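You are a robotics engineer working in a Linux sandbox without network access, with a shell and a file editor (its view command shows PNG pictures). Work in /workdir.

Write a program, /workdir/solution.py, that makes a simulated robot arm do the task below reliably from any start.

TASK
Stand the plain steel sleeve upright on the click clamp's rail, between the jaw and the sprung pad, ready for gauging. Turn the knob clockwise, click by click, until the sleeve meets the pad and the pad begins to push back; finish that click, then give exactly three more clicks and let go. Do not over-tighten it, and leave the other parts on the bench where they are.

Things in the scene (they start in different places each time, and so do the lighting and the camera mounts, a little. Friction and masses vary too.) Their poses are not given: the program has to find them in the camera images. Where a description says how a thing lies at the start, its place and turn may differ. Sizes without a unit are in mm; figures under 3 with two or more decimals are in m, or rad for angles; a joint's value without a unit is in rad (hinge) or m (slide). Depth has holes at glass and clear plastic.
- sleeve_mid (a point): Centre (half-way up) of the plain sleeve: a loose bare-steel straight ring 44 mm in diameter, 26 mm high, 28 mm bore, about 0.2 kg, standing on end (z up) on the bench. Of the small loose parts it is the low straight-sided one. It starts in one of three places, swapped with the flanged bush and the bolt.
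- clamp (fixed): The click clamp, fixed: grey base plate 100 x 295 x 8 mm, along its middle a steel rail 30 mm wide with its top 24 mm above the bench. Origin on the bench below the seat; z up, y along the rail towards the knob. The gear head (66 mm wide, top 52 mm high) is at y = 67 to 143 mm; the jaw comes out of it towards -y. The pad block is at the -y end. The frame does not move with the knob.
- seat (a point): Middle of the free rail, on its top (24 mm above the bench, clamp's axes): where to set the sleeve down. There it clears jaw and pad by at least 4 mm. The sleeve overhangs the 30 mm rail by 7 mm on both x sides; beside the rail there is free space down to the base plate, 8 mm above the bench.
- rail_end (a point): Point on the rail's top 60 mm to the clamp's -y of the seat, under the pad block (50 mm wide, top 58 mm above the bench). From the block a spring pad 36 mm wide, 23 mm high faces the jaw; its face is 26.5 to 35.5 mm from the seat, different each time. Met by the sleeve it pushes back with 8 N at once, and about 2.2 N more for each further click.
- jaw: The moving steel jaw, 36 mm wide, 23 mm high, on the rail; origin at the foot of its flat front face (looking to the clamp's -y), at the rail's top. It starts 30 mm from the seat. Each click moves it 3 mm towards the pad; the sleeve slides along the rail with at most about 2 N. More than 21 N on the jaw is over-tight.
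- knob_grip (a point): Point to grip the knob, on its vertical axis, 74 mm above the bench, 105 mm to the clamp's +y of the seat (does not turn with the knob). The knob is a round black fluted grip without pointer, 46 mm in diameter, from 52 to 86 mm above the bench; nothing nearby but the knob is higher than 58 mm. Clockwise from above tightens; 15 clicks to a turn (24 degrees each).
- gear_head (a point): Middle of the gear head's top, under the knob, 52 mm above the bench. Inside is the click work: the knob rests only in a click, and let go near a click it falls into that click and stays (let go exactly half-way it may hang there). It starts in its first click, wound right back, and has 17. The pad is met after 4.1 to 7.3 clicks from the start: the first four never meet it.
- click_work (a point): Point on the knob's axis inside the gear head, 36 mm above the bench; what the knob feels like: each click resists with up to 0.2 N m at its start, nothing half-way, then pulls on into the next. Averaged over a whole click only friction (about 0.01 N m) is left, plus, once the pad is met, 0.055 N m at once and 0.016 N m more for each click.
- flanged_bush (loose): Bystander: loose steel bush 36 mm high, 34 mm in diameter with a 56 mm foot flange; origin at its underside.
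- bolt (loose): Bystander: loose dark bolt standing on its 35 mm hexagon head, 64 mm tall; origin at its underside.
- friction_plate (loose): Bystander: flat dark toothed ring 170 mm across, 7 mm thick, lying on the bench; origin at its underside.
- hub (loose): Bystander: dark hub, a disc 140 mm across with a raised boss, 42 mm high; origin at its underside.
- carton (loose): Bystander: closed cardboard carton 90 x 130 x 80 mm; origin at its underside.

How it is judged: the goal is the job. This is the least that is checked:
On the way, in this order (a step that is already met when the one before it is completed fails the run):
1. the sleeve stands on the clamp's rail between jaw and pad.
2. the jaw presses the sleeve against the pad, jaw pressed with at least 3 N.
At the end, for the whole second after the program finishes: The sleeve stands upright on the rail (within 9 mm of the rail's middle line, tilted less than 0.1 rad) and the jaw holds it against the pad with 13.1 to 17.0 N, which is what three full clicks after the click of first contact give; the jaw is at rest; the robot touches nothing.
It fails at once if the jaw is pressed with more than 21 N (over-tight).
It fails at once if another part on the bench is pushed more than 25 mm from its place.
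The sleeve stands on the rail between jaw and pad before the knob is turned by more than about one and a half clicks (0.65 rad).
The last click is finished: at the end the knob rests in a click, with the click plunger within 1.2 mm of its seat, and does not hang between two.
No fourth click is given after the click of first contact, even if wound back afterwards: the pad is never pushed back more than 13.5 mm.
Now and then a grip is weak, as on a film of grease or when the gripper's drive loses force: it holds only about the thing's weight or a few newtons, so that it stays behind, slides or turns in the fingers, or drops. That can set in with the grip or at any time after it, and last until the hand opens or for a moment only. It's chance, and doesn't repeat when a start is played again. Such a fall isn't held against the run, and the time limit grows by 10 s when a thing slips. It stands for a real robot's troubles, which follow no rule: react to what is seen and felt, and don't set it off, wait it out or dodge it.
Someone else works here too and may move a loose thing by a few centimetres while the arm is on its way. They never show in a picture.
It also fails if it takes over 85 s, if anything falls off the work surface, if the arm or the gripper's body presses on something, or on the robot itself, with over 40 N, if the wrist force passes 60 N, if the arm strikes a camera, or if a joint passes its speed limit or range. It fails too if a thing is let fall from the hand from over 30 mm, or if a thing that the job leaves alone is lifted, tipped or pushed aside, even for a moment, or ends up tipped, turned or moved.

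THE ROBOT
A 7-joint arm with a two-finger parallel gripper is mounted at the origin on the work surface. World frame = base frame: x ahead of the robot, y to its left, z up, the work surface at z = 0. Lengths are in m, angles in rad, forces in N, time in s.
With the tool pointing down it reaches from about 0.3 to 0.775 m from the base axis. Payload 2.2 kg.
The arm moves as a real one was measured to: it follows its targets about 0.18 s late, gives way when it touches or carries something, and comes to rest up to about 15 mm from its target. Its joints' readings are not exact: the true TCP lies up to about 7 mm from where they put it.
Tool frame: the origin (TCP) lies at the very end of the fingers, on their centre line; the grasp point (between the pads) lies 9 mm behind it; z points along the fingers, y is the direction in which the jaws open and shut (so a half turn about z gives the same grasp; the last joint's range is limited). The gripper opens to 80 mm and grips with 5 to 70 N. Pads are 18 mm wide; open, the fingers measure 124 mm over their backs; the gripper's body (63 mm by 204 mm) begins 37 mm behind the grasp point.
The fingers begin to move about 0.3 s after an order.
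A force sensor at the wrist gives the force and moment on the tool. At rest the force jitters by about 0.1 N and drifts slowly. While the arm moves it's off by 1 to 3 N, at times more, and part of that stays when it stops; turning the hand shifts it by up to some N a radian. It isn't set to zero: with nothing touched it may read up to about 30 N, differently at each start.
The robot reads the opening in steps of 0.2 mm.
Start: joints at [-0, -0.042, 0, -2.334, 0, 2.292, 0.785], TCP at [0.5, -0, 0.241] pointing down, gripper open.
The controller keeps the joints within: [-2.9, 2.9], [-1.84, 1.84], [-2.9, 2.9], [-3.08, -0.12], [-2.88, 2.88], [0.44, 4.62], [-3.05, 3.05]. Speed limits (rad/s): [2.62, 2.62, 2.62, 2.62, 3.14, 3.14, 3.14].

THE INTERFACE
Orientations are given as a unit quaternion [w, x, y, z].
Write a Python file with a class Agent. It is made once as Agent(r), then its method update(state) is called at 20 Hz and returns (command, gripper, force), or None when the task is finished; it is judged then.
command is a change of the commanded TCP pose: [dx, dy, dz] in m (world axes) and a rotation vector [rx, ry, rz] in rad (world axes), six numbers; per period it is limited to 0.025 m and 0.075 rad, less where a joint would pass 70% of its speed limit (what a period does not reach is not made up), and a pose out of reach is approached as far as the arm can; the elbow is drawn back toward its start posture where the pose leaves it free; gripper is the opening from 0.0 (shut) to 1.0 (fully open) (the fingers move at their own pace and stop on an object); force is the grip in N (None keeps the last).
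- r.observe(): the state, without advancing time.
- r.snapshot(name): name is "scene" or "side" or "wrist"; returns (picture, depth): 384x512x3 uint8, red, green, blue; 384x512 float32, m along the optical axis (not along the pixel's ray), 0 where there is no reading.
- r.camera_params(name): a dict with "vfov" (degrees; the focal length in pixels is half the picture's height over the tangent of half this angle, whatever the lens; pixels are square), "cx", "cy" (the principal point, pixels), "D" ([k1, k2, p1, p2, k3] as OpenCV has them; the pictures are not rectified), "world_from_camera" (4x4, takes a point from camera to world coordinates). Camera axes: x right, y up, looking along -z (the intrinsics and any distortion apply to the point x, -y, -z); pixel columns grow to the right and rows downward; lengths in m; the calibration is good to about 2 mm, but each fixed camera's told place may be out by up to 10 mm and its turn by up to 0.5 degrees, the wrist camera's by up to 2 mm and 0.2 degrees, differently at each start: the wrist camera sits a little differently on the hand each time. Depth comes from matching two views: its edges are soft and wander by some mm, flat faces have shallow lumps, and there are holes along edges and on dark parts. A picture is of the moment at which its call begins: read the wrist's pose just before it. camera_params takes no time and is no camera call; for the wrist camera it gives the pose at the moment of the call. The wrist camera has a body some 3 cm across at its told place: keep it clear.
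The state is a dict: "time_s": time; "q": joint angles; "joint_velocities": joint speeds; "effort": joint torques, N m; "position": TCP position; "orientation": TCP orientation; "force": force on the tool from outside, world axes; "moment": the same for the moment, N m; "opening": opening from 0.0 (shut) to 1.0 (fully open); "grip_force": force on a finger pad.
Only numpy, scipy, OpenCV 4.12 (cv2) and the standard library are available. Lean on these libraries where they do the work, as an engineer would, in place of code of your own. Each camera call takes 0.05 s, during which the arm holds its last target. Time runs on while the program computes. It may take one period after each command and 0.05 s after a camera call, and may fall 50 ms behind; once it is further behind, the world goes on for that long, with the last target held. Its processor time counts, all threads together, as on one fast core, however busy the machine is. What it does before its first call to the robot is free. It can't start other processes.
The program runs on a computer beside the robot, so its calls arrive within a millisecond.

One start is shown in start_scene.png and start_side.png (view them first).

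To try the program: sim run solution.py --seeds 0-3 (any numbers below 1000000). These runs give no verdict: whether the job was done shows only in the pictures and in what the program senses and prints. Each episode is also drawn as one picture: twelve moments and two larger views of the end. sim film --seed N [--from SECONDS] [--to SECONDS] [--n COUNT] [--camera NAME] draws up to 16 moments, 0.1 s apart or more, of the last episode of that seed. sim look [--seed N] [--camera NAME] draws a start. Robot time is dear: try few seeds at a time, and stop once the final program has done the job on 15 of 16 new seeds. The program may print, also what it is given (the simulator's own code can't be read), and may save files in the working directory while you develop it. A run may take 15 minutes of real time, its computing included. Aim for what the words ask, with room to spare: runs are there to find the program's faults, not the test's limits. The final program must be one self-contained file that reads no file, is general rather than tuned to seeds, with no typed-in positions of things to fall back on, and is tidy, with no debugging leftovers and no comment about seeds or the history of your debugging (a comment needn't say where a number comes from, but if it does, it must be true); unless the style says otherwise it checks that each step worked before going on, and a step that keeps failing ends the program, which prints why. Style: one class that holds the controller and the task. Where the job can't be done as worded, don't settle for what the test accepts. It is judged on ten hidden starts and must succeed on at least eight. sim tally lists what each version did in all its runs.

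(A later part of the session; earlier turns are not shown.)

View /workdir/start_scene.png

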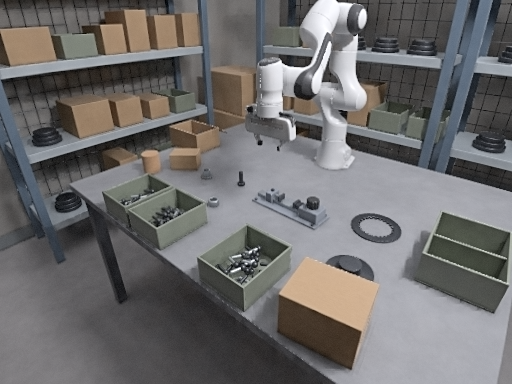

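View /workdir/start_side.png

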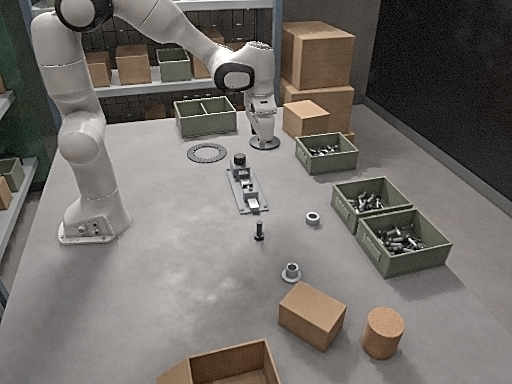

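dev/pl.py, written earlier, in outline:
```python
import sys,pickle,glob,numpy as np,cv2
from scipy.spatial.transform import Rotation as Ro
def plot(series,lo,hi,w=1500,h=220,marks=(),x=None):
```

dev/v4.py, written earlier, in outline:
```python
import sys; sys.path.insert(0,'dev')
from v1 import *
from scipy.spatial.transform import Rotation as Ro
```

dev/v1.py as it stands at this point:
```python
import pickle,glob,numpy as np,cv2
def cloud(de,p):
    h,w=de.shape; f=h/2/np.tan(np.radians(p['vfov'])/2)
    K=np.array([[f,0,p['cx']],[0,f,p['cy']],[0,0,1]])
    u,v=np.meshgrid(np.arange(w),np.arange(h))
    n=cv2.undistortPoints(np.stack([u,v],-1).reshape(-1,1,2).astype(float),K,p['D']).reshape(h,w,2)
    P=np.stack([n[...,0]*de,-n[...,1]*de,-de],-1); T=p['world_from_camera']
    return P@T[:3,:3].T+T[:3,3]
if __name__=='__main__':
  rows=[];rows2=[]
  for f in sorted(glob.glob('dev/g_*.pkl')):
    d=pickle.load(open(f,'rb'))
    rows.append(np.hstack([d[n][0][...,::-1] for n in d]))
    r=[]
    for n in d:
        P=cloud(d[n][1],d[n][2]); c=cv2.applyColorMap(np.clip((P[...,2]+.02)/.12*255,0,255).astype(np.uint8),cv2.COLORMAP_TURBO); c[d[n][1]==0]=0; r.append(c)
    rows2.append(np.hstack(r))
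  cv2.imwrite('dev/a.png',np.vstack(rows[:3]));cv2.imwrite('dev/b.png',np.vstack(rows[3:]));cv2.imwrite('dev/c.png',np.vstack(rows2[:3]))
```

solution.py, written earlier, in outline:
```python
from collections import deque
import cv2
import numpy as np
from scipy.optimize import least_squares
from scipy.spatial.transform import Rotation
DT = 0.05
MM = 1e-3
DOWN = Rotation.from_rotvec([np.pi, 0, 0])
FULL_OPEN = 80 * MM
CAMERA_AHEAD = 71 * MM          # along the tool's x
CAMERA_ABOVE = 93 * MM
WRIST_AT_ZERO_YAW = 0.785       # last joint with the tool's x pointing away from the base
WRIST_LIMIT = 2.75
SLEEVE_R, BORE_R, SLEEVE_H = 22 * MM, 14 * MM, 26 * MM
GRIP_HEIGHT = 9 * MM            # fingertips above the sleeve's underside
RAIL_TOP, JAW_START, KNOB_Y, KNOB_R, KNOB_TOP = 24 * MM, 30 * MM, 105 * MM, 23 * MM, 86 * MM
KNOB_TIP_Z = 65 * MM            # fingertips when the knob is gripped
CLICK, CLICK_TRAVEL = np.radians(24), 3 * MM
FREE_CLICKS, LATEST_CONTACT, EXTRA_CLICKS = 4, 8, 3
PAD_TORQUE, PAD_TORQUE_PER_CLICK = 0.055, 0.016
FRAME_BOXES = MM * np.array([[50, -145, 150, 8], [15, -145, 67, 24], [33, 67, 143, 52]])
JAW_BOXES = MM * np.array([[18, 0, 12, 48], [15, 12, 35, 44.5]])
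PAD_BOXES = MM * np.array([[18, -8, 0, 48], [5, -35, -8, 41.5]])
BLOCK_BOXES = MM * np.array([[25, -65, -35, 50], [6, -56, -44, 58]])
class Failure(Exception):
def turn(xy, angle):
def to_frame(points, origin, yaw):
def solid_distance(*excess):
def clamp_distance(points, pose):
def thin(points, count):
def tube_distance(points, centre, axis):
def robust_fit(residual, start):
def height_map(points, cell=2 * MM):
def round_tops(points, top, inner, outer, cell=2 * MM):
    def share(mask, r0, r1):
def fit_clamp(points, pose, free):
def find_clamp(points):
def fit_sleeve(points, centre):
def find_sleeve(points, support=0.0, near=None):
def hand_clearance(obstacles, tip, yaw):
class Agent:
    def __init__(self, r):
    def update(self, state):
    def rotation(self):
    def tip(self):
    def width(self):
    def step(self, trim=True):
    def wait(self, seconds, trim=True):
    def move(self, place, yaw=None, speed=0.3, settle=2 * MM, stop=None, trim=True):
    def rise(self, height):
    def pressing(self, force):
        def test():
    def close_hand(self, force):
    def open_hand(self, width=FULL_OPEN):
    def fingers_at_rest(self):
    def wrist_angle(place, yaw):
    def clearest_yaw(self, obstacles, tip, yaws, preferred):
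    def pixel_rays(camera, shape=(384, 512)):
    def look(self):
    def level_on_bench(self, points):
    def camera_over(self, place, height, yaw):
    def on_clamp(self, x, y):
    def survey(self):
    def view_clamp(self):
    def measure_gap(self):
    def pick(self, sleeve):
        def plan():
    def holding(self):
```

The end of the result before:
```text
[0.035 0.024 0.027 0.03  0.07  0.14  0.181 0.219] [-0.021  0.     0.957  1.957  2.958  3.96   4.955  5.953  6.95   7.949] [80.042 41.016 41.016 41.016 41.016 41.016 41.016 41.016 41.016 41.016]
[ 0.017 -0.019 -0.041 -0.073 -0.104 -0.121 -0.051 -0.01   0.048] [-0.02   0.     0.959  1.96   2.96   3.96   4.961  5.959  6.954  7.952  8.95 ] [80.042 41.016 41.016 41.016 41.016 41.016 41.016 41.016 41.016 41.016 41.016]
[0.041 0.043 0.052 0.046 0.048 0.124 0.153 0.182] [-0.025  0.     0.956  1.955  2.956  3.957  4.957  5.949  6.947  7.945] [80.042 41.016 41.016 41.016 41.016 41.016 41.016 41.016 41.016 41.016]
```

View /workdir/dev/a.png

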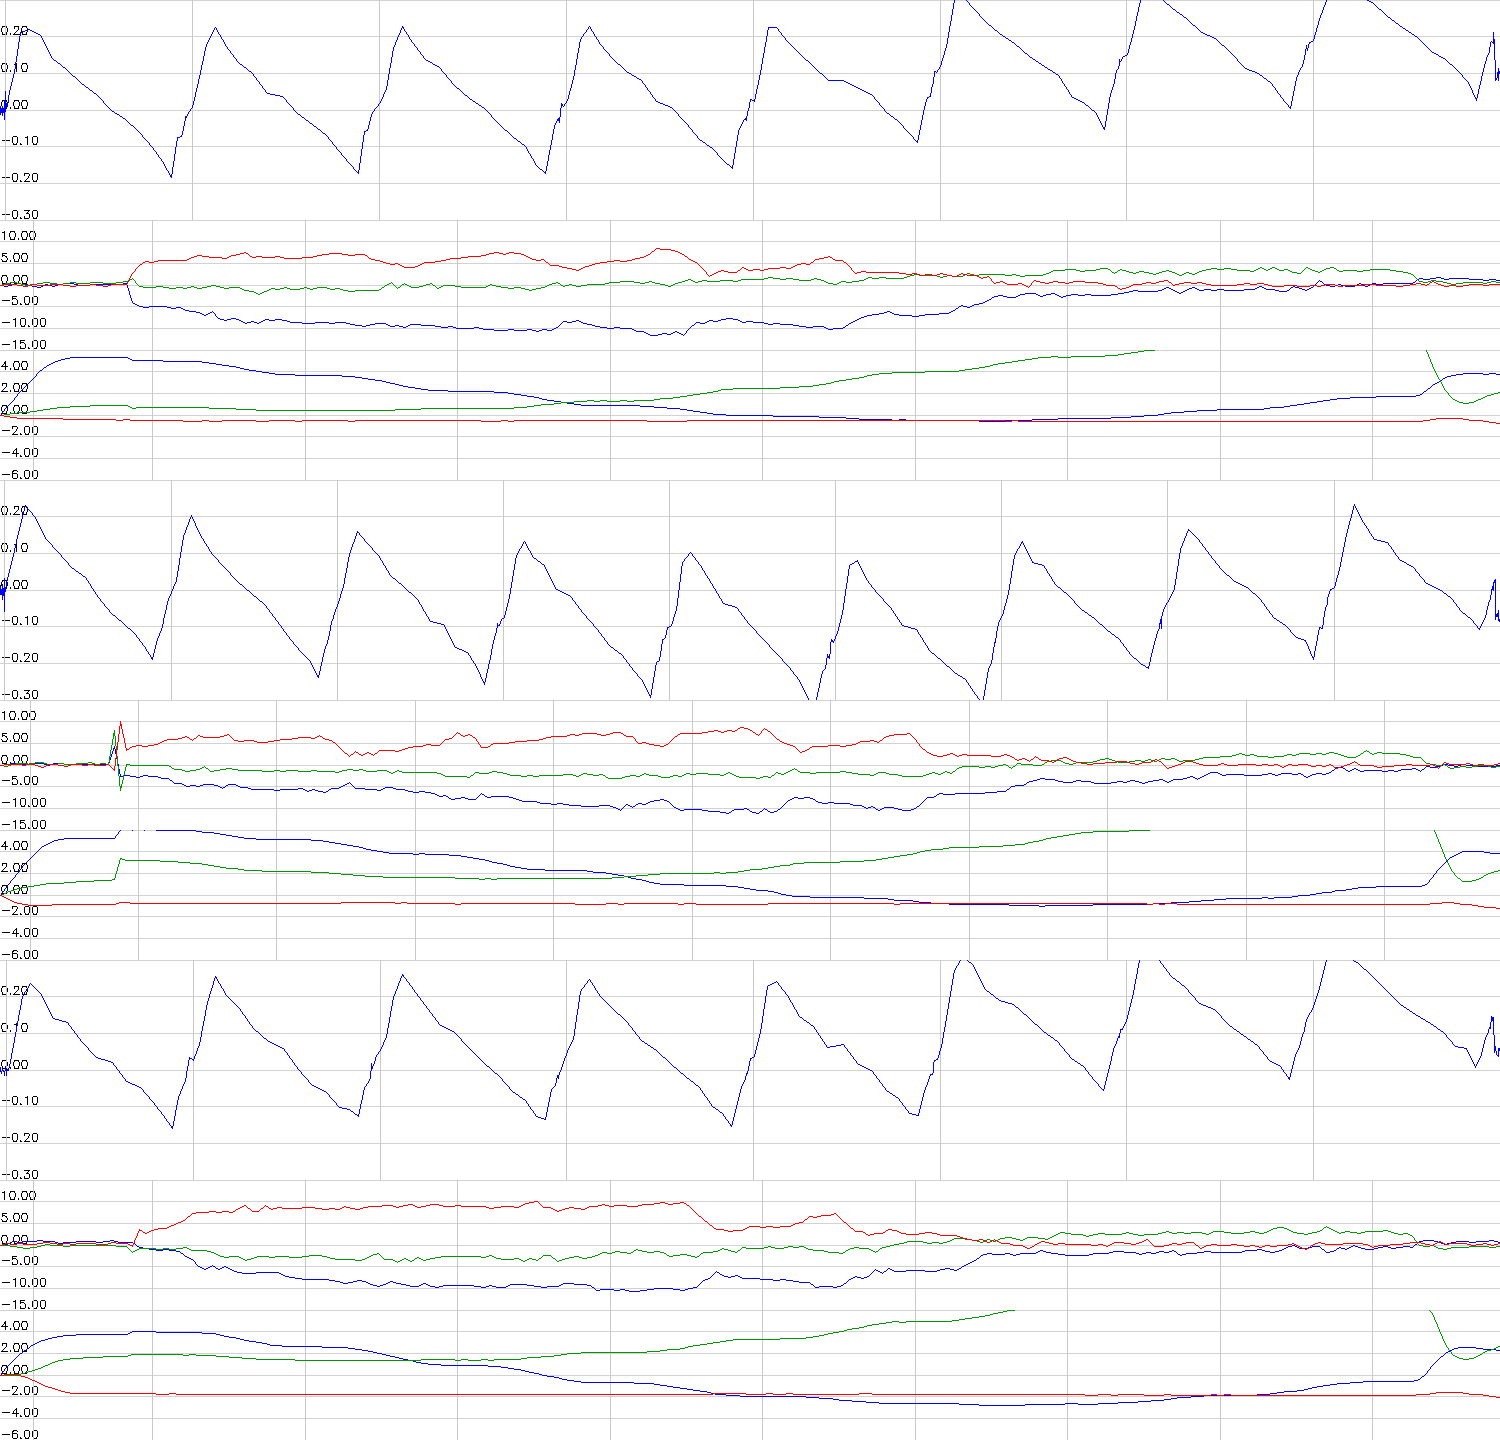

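```bash
cd /workdir; cat > dev/pl2.py <<'E'
import sys; sys.path.insert(0,'dev'); sys.path.insert(0,'.')
from pl import *
from v4 import level
from solution import *
out=[]
for f in sys.argv[1:]:
    sn,log,marks,g,yaw=load(f); t=g('time_s'); m=(t>=marks[1])&(t<marks[-1]); i0=np.argmax(t>=marks[0])
    F=g('force')-g('force')[i0:i0+8].mean(0); M=g('moment')-g('moment')[i0:i0+8].mean(0); i1=np.argmax(t>=marks[1]); a=(yaw[i1]-yaw)/np.radians(24)
    P=g('position')[:,:2]; z=P[:,0]+1j*P[:,1]; A=np.c_[np.ones(len(z)),np.exp(1j*yaw)]
    c=np.linalg.lstsq(A[m],z[m],rcond=None)[0]; print('offset in hand',c[1]*1000,'centre-goal',(c[0]-complex(*log[i1][1][:2]))*1000,np.abs(A[m]@c-z[m]).max()*1000,'yaw',yaw[i1])
    r=z-c[0]; T=M[:,2]+r.real*F[:,1]-r.imag*F[:,0]
    x=np.arange(0,a[m].max(),.02); ser=[]
    for S in (M[:,2],T,g('effort')[:,6]-.5):
        y=np.interp(x,np.maximum.accumulate(a[m]),S[m]); tm=y[50:200].reshape(3,50).mean(0); ser.append(y-np.resize(tm,len(y)))
    out.append(plot(ser,-.1,.2,x=x,marks=range(12),h=330))
    for im,de,p,st in sn:
        Q=level(de,p,st) if st['position'][2]>.06 else None
        from v1 import cloud
        Q=(cloud(de,p)[de>0]-st['position'])@Ro.from_quat(st['orientation'],scalar_first=True).as_matrix()
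        if st['opening']<.6:
            q=Q[(abs(Q[:,1])<.016)&(abs(Q[:,0])<.03)&(abs(Q[:,2]+.005)<.02)]
            print(' inhand',robust_fit(lambda c:tube_distance(q,c,np.array([0,0,1.])),np.array([0,0,-.004]))*1000)
    im,de,p,st=sn[0]; Q=(cloud(de,p)[de>0]-st['position'])@Ro.from_quat(st['orientation'],scalar_first=True).as_matrix()
    for s in (1,-1):
        G=Q[(Q[:,2]>-.014)&(Q[:,2]<-.004)&(Q[:,1]*s>0)&(abs(Q[:,1])<.06)&(abs(Q[:,0])<.02)]; print('  finger front',np.median(G[(G[:,0]>0.003)&(abs(G[:,1])>.042)&(abs(G[:,1])<.047),0])*1000,'inner',np.median(G[(abs(G[:,0])<.005)&(abs(G[:,1])<.045),1])*1000)
cv2.imwrite('dev/a.png',np.vstack(out))
sn=load(sys.argv[1])[0]; cv2.imwrite('dev/b.png',np.vstack([np.hstack([s[0][...,::-1] for s in sn[3:6]]),np.hstack([s[0][...,::-1] for s in sn[6:9]])]))
E
python3 dev/pl2.py dev/log/*.pkl
```

View /workdir/dev/a.png

View /workdir/dev/b.png

```text
offset in hand (-3.61257008021963-0.06631438250365553j) centre-goal (-0.6479284820042341+3.777615943840462j) 0.27966356945996595 yaw 2.108914471238609
 inhand [ 1.6919  0.5223 -2.7632]
 inhand [ 1.5161  0.5671 -2.7779]
 inhand [ 1.447   0.5788 -2.8016]
  finger front 6.694291857288561 inner 41.31784748190816
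  finger front 6.7051261566574025 inner -39.87400975556527
offset in hand (-3.6358966269560935+0.02404585532613402j) centre-goal (-0.870780260629922+4.721561024953857j) 0.32334353697813933 yaw 2.6940719316846637
 inhand [ 1.6004 -1.4219 -2.866 ]
 inhand [ 1.3678 -1.4929 -2.8579]
 inhand [ 1.2961 -1.5122 -2.8225]
  finger front 6.984305690618906 inner 39.20798967210179
  finger front 6.657570511460684 inner -41.986654258462295
offset in hand (-4.185296187469343-0.009274556621021932j) centre-goal (-0.9449830550529725+4.388822385875235j) 0.3539078611305731 yaw 2.2360125112872815
 inhand [ 1.3511  0.0342 -2.3947]
 inhand [ 1.1527  0.0506 -2.4091]
 inhand [ 1.1373  0.0323 -2.4261]
  finger front 5.996534438251766 inner 40.705493032574445
  finger front 5.893373205219585 inner -40.449223390912614
```

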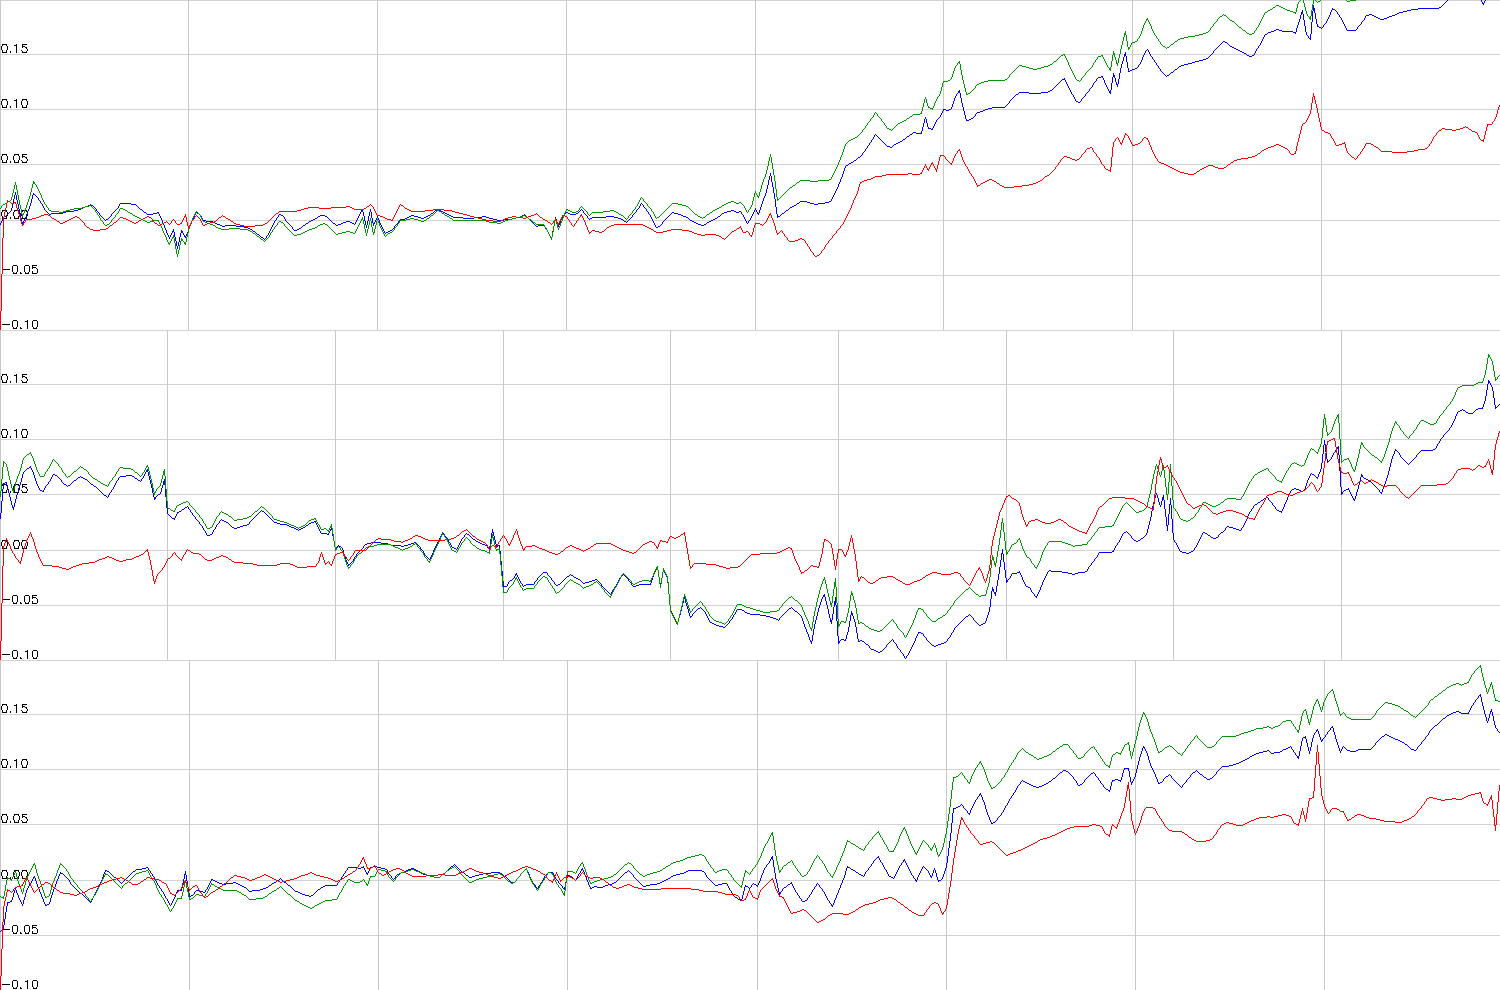

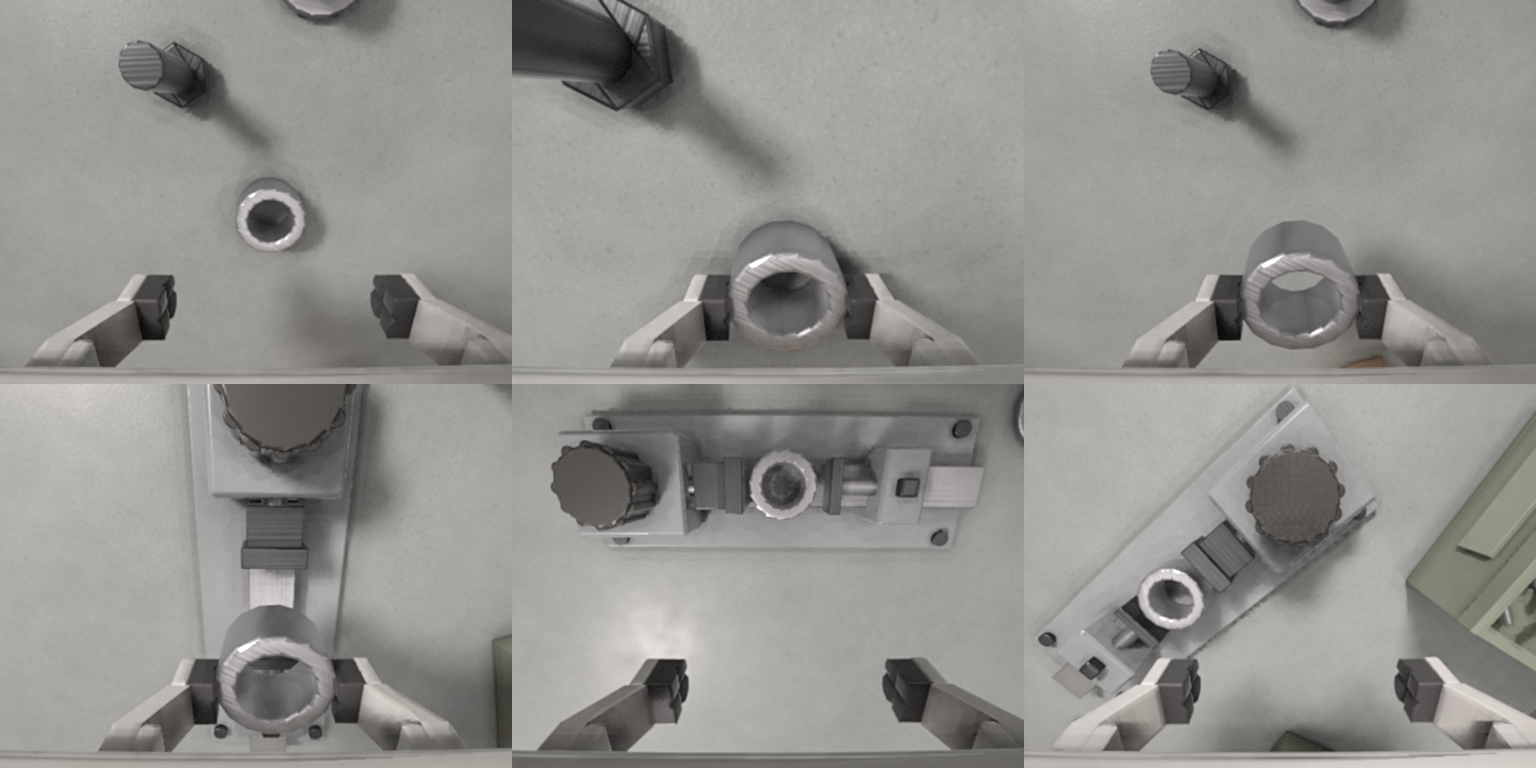

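```bash
cd /workdir; cat > dev/v6.py <<'E'
import sys; sys.path.insert(0,'dev'); sys.path.insert(0,'.')
from pl import *
from v4 import level
from v1 import cloud
from solution import *
ims=[]
for f in sorted(glob.glob('dev/log/*.pkl')):
    sn,log,marks,clamp,_=pickle.load(open(f,'rb'))
    for im,de,p,st in sn[:3]:
        Q=(cloud(de,p)[de>0]-st['position'])@Ro.from_quat(st['orientation'],scalar_first=True).as_matrix()*1000
        G=Q[(Q[:,2]>-30)&(Q[:,2]<10)&(abs(Q[:,1])<65)&(abs(Q[:,0])<20)]
        B=G[(abs(G[:,2]+9)<5)&(abs(abs(G[:,1])-45)<2.5)&(G[:,0]>0)]; I=G[(abs(G[:,2]+9)<5)&(abs(G[:,0]-np.median(B[:,0])+9)<5)&(abs(G[:,1])<46)]
        print(np.median(B[:,0]).round(2),np.percentile(B[:,0],[10,90]),len(B),(np.median(I[I[:,1]>0,1])+np.median(I[I[:,1]<0,1]))/2,len(I))
    o=np.full((400,1400,3),255,np.uint8)
    for q in G:
        cv2.circle(o,(int(150+q[0]*8),int(280+q[2]*8)),1,(255,0,0) if q[1]>0 else (0,0,255)); cv2.circle(o,(int(850+q[1]*8),int(200-q[0]*8)),1,(0,int(np.clip((q[2]+30)*6,0,255)),0))
    cv2.line(o,(150,0),(150,400),(0,0,0));cv2.line(o,(0,280),(300,280),(0,0,0));cv2.line(o,(300,200),(1400,200),(0,0,0)); ims.append(o)
    for im,de,p,st in (sn[-3],sn[-1]):
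        P=level(de,p,st)[de>0]; P=P[P[:,2]<.1]
        s=find_sleeve(P,RAIL_TOP,clamp); L=to_frame(P,clamp[:2],clamp[2]); Q=P[(abs(L[:,0])<.02)&(L[:,1]>-.01)&(L[:,1]<.066)&(P[:,2]>.027)]
        tb=tube_distance(Q,s,np.array([0,0,1.])); js=np.arange(-.006,.034,.00025)
        for extra in (0,1):
            Q2=Q[abs(to_frame(Q,clamp[:2],clamp[2])[:,0])>.008*extra]; tb=tube_distance(Q2,s,np.array([0,0,1.]))
            cost=[np.log1p((np.minimum(tb,clamp_distance(Q2,np.r_[clamp[:3],j,clamp[4:]]))/.001)**2).sum() for j in js]; print('jaw',js[np.argmin(cost)]*1000,end=' ')
        print(to_frame(s[None],clamp[:2],clamp[2])*1000)
    t=np.array([l[0]['time_s'] for l in log]); P=np.array([l[0]['position'] for l in log]); Gl=np.array([l[1] for l in log])
    e=(P-Gl)[:,:2]; ims.append(plot([*turn(e,-clamp[2]).T*1000,P[:,2]*100-9],-9,9,w=1400,x=t,marks=range(0,45,2),h=200))
cv2.imwrite('dev/a.png',np.vstack([ims[0]]+ims[1::2]))
E
python3 dev/v6.py
```

View /workdir/dev/a.png

```text
6.72 [6.1515 7.2718] 382 0.7652848676920883 507
6.69 [6.1131 7.3144] 396 0.7685506521234657 520
6.66 [6.0884 7.2841] 403 0.7348767220833459 511
jaw 29.000000000000032 jaw 29.000000000000032 [[ 0.1586  2.341  36.9973]]
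jaw 6.000000000000011 jaw 4.75000000000001 [[  0.2043 -16.9728  37.0425]]
6.92 [6.2185 7.4574] 409 -1.3700171872280187 524
6.88 [6.1803 7.4502] 417 -1.3481586543914972 498
6.9 [6.2259 7.51  ] 412 -1.3993836716788195 498
jaw 29.500000000000032 jaw 29.500000000000032 [[-1.506   0.6786 36.7107]]
jaw 3.000000000000008 jaw 1.5000000000000064 [[ -1.3808 -20.0747  36.7365]]
5.97 [5.4041 6.5476] 421 0.10919869630851053 515
5.92 [5.3876 6.4698] 406 0.1491153126927145 521
5.95 [5.4304 6.4636] 412 0.12305507438024321 552
jaw 29.000000000000032 jaw 29.000000000000032 [[ 1.2781  1.2055 36.7431]]
jaw 6.000000000000011 jaw 4.75000000000001 [[  1.1536 -16.877   36.821 ]]
```

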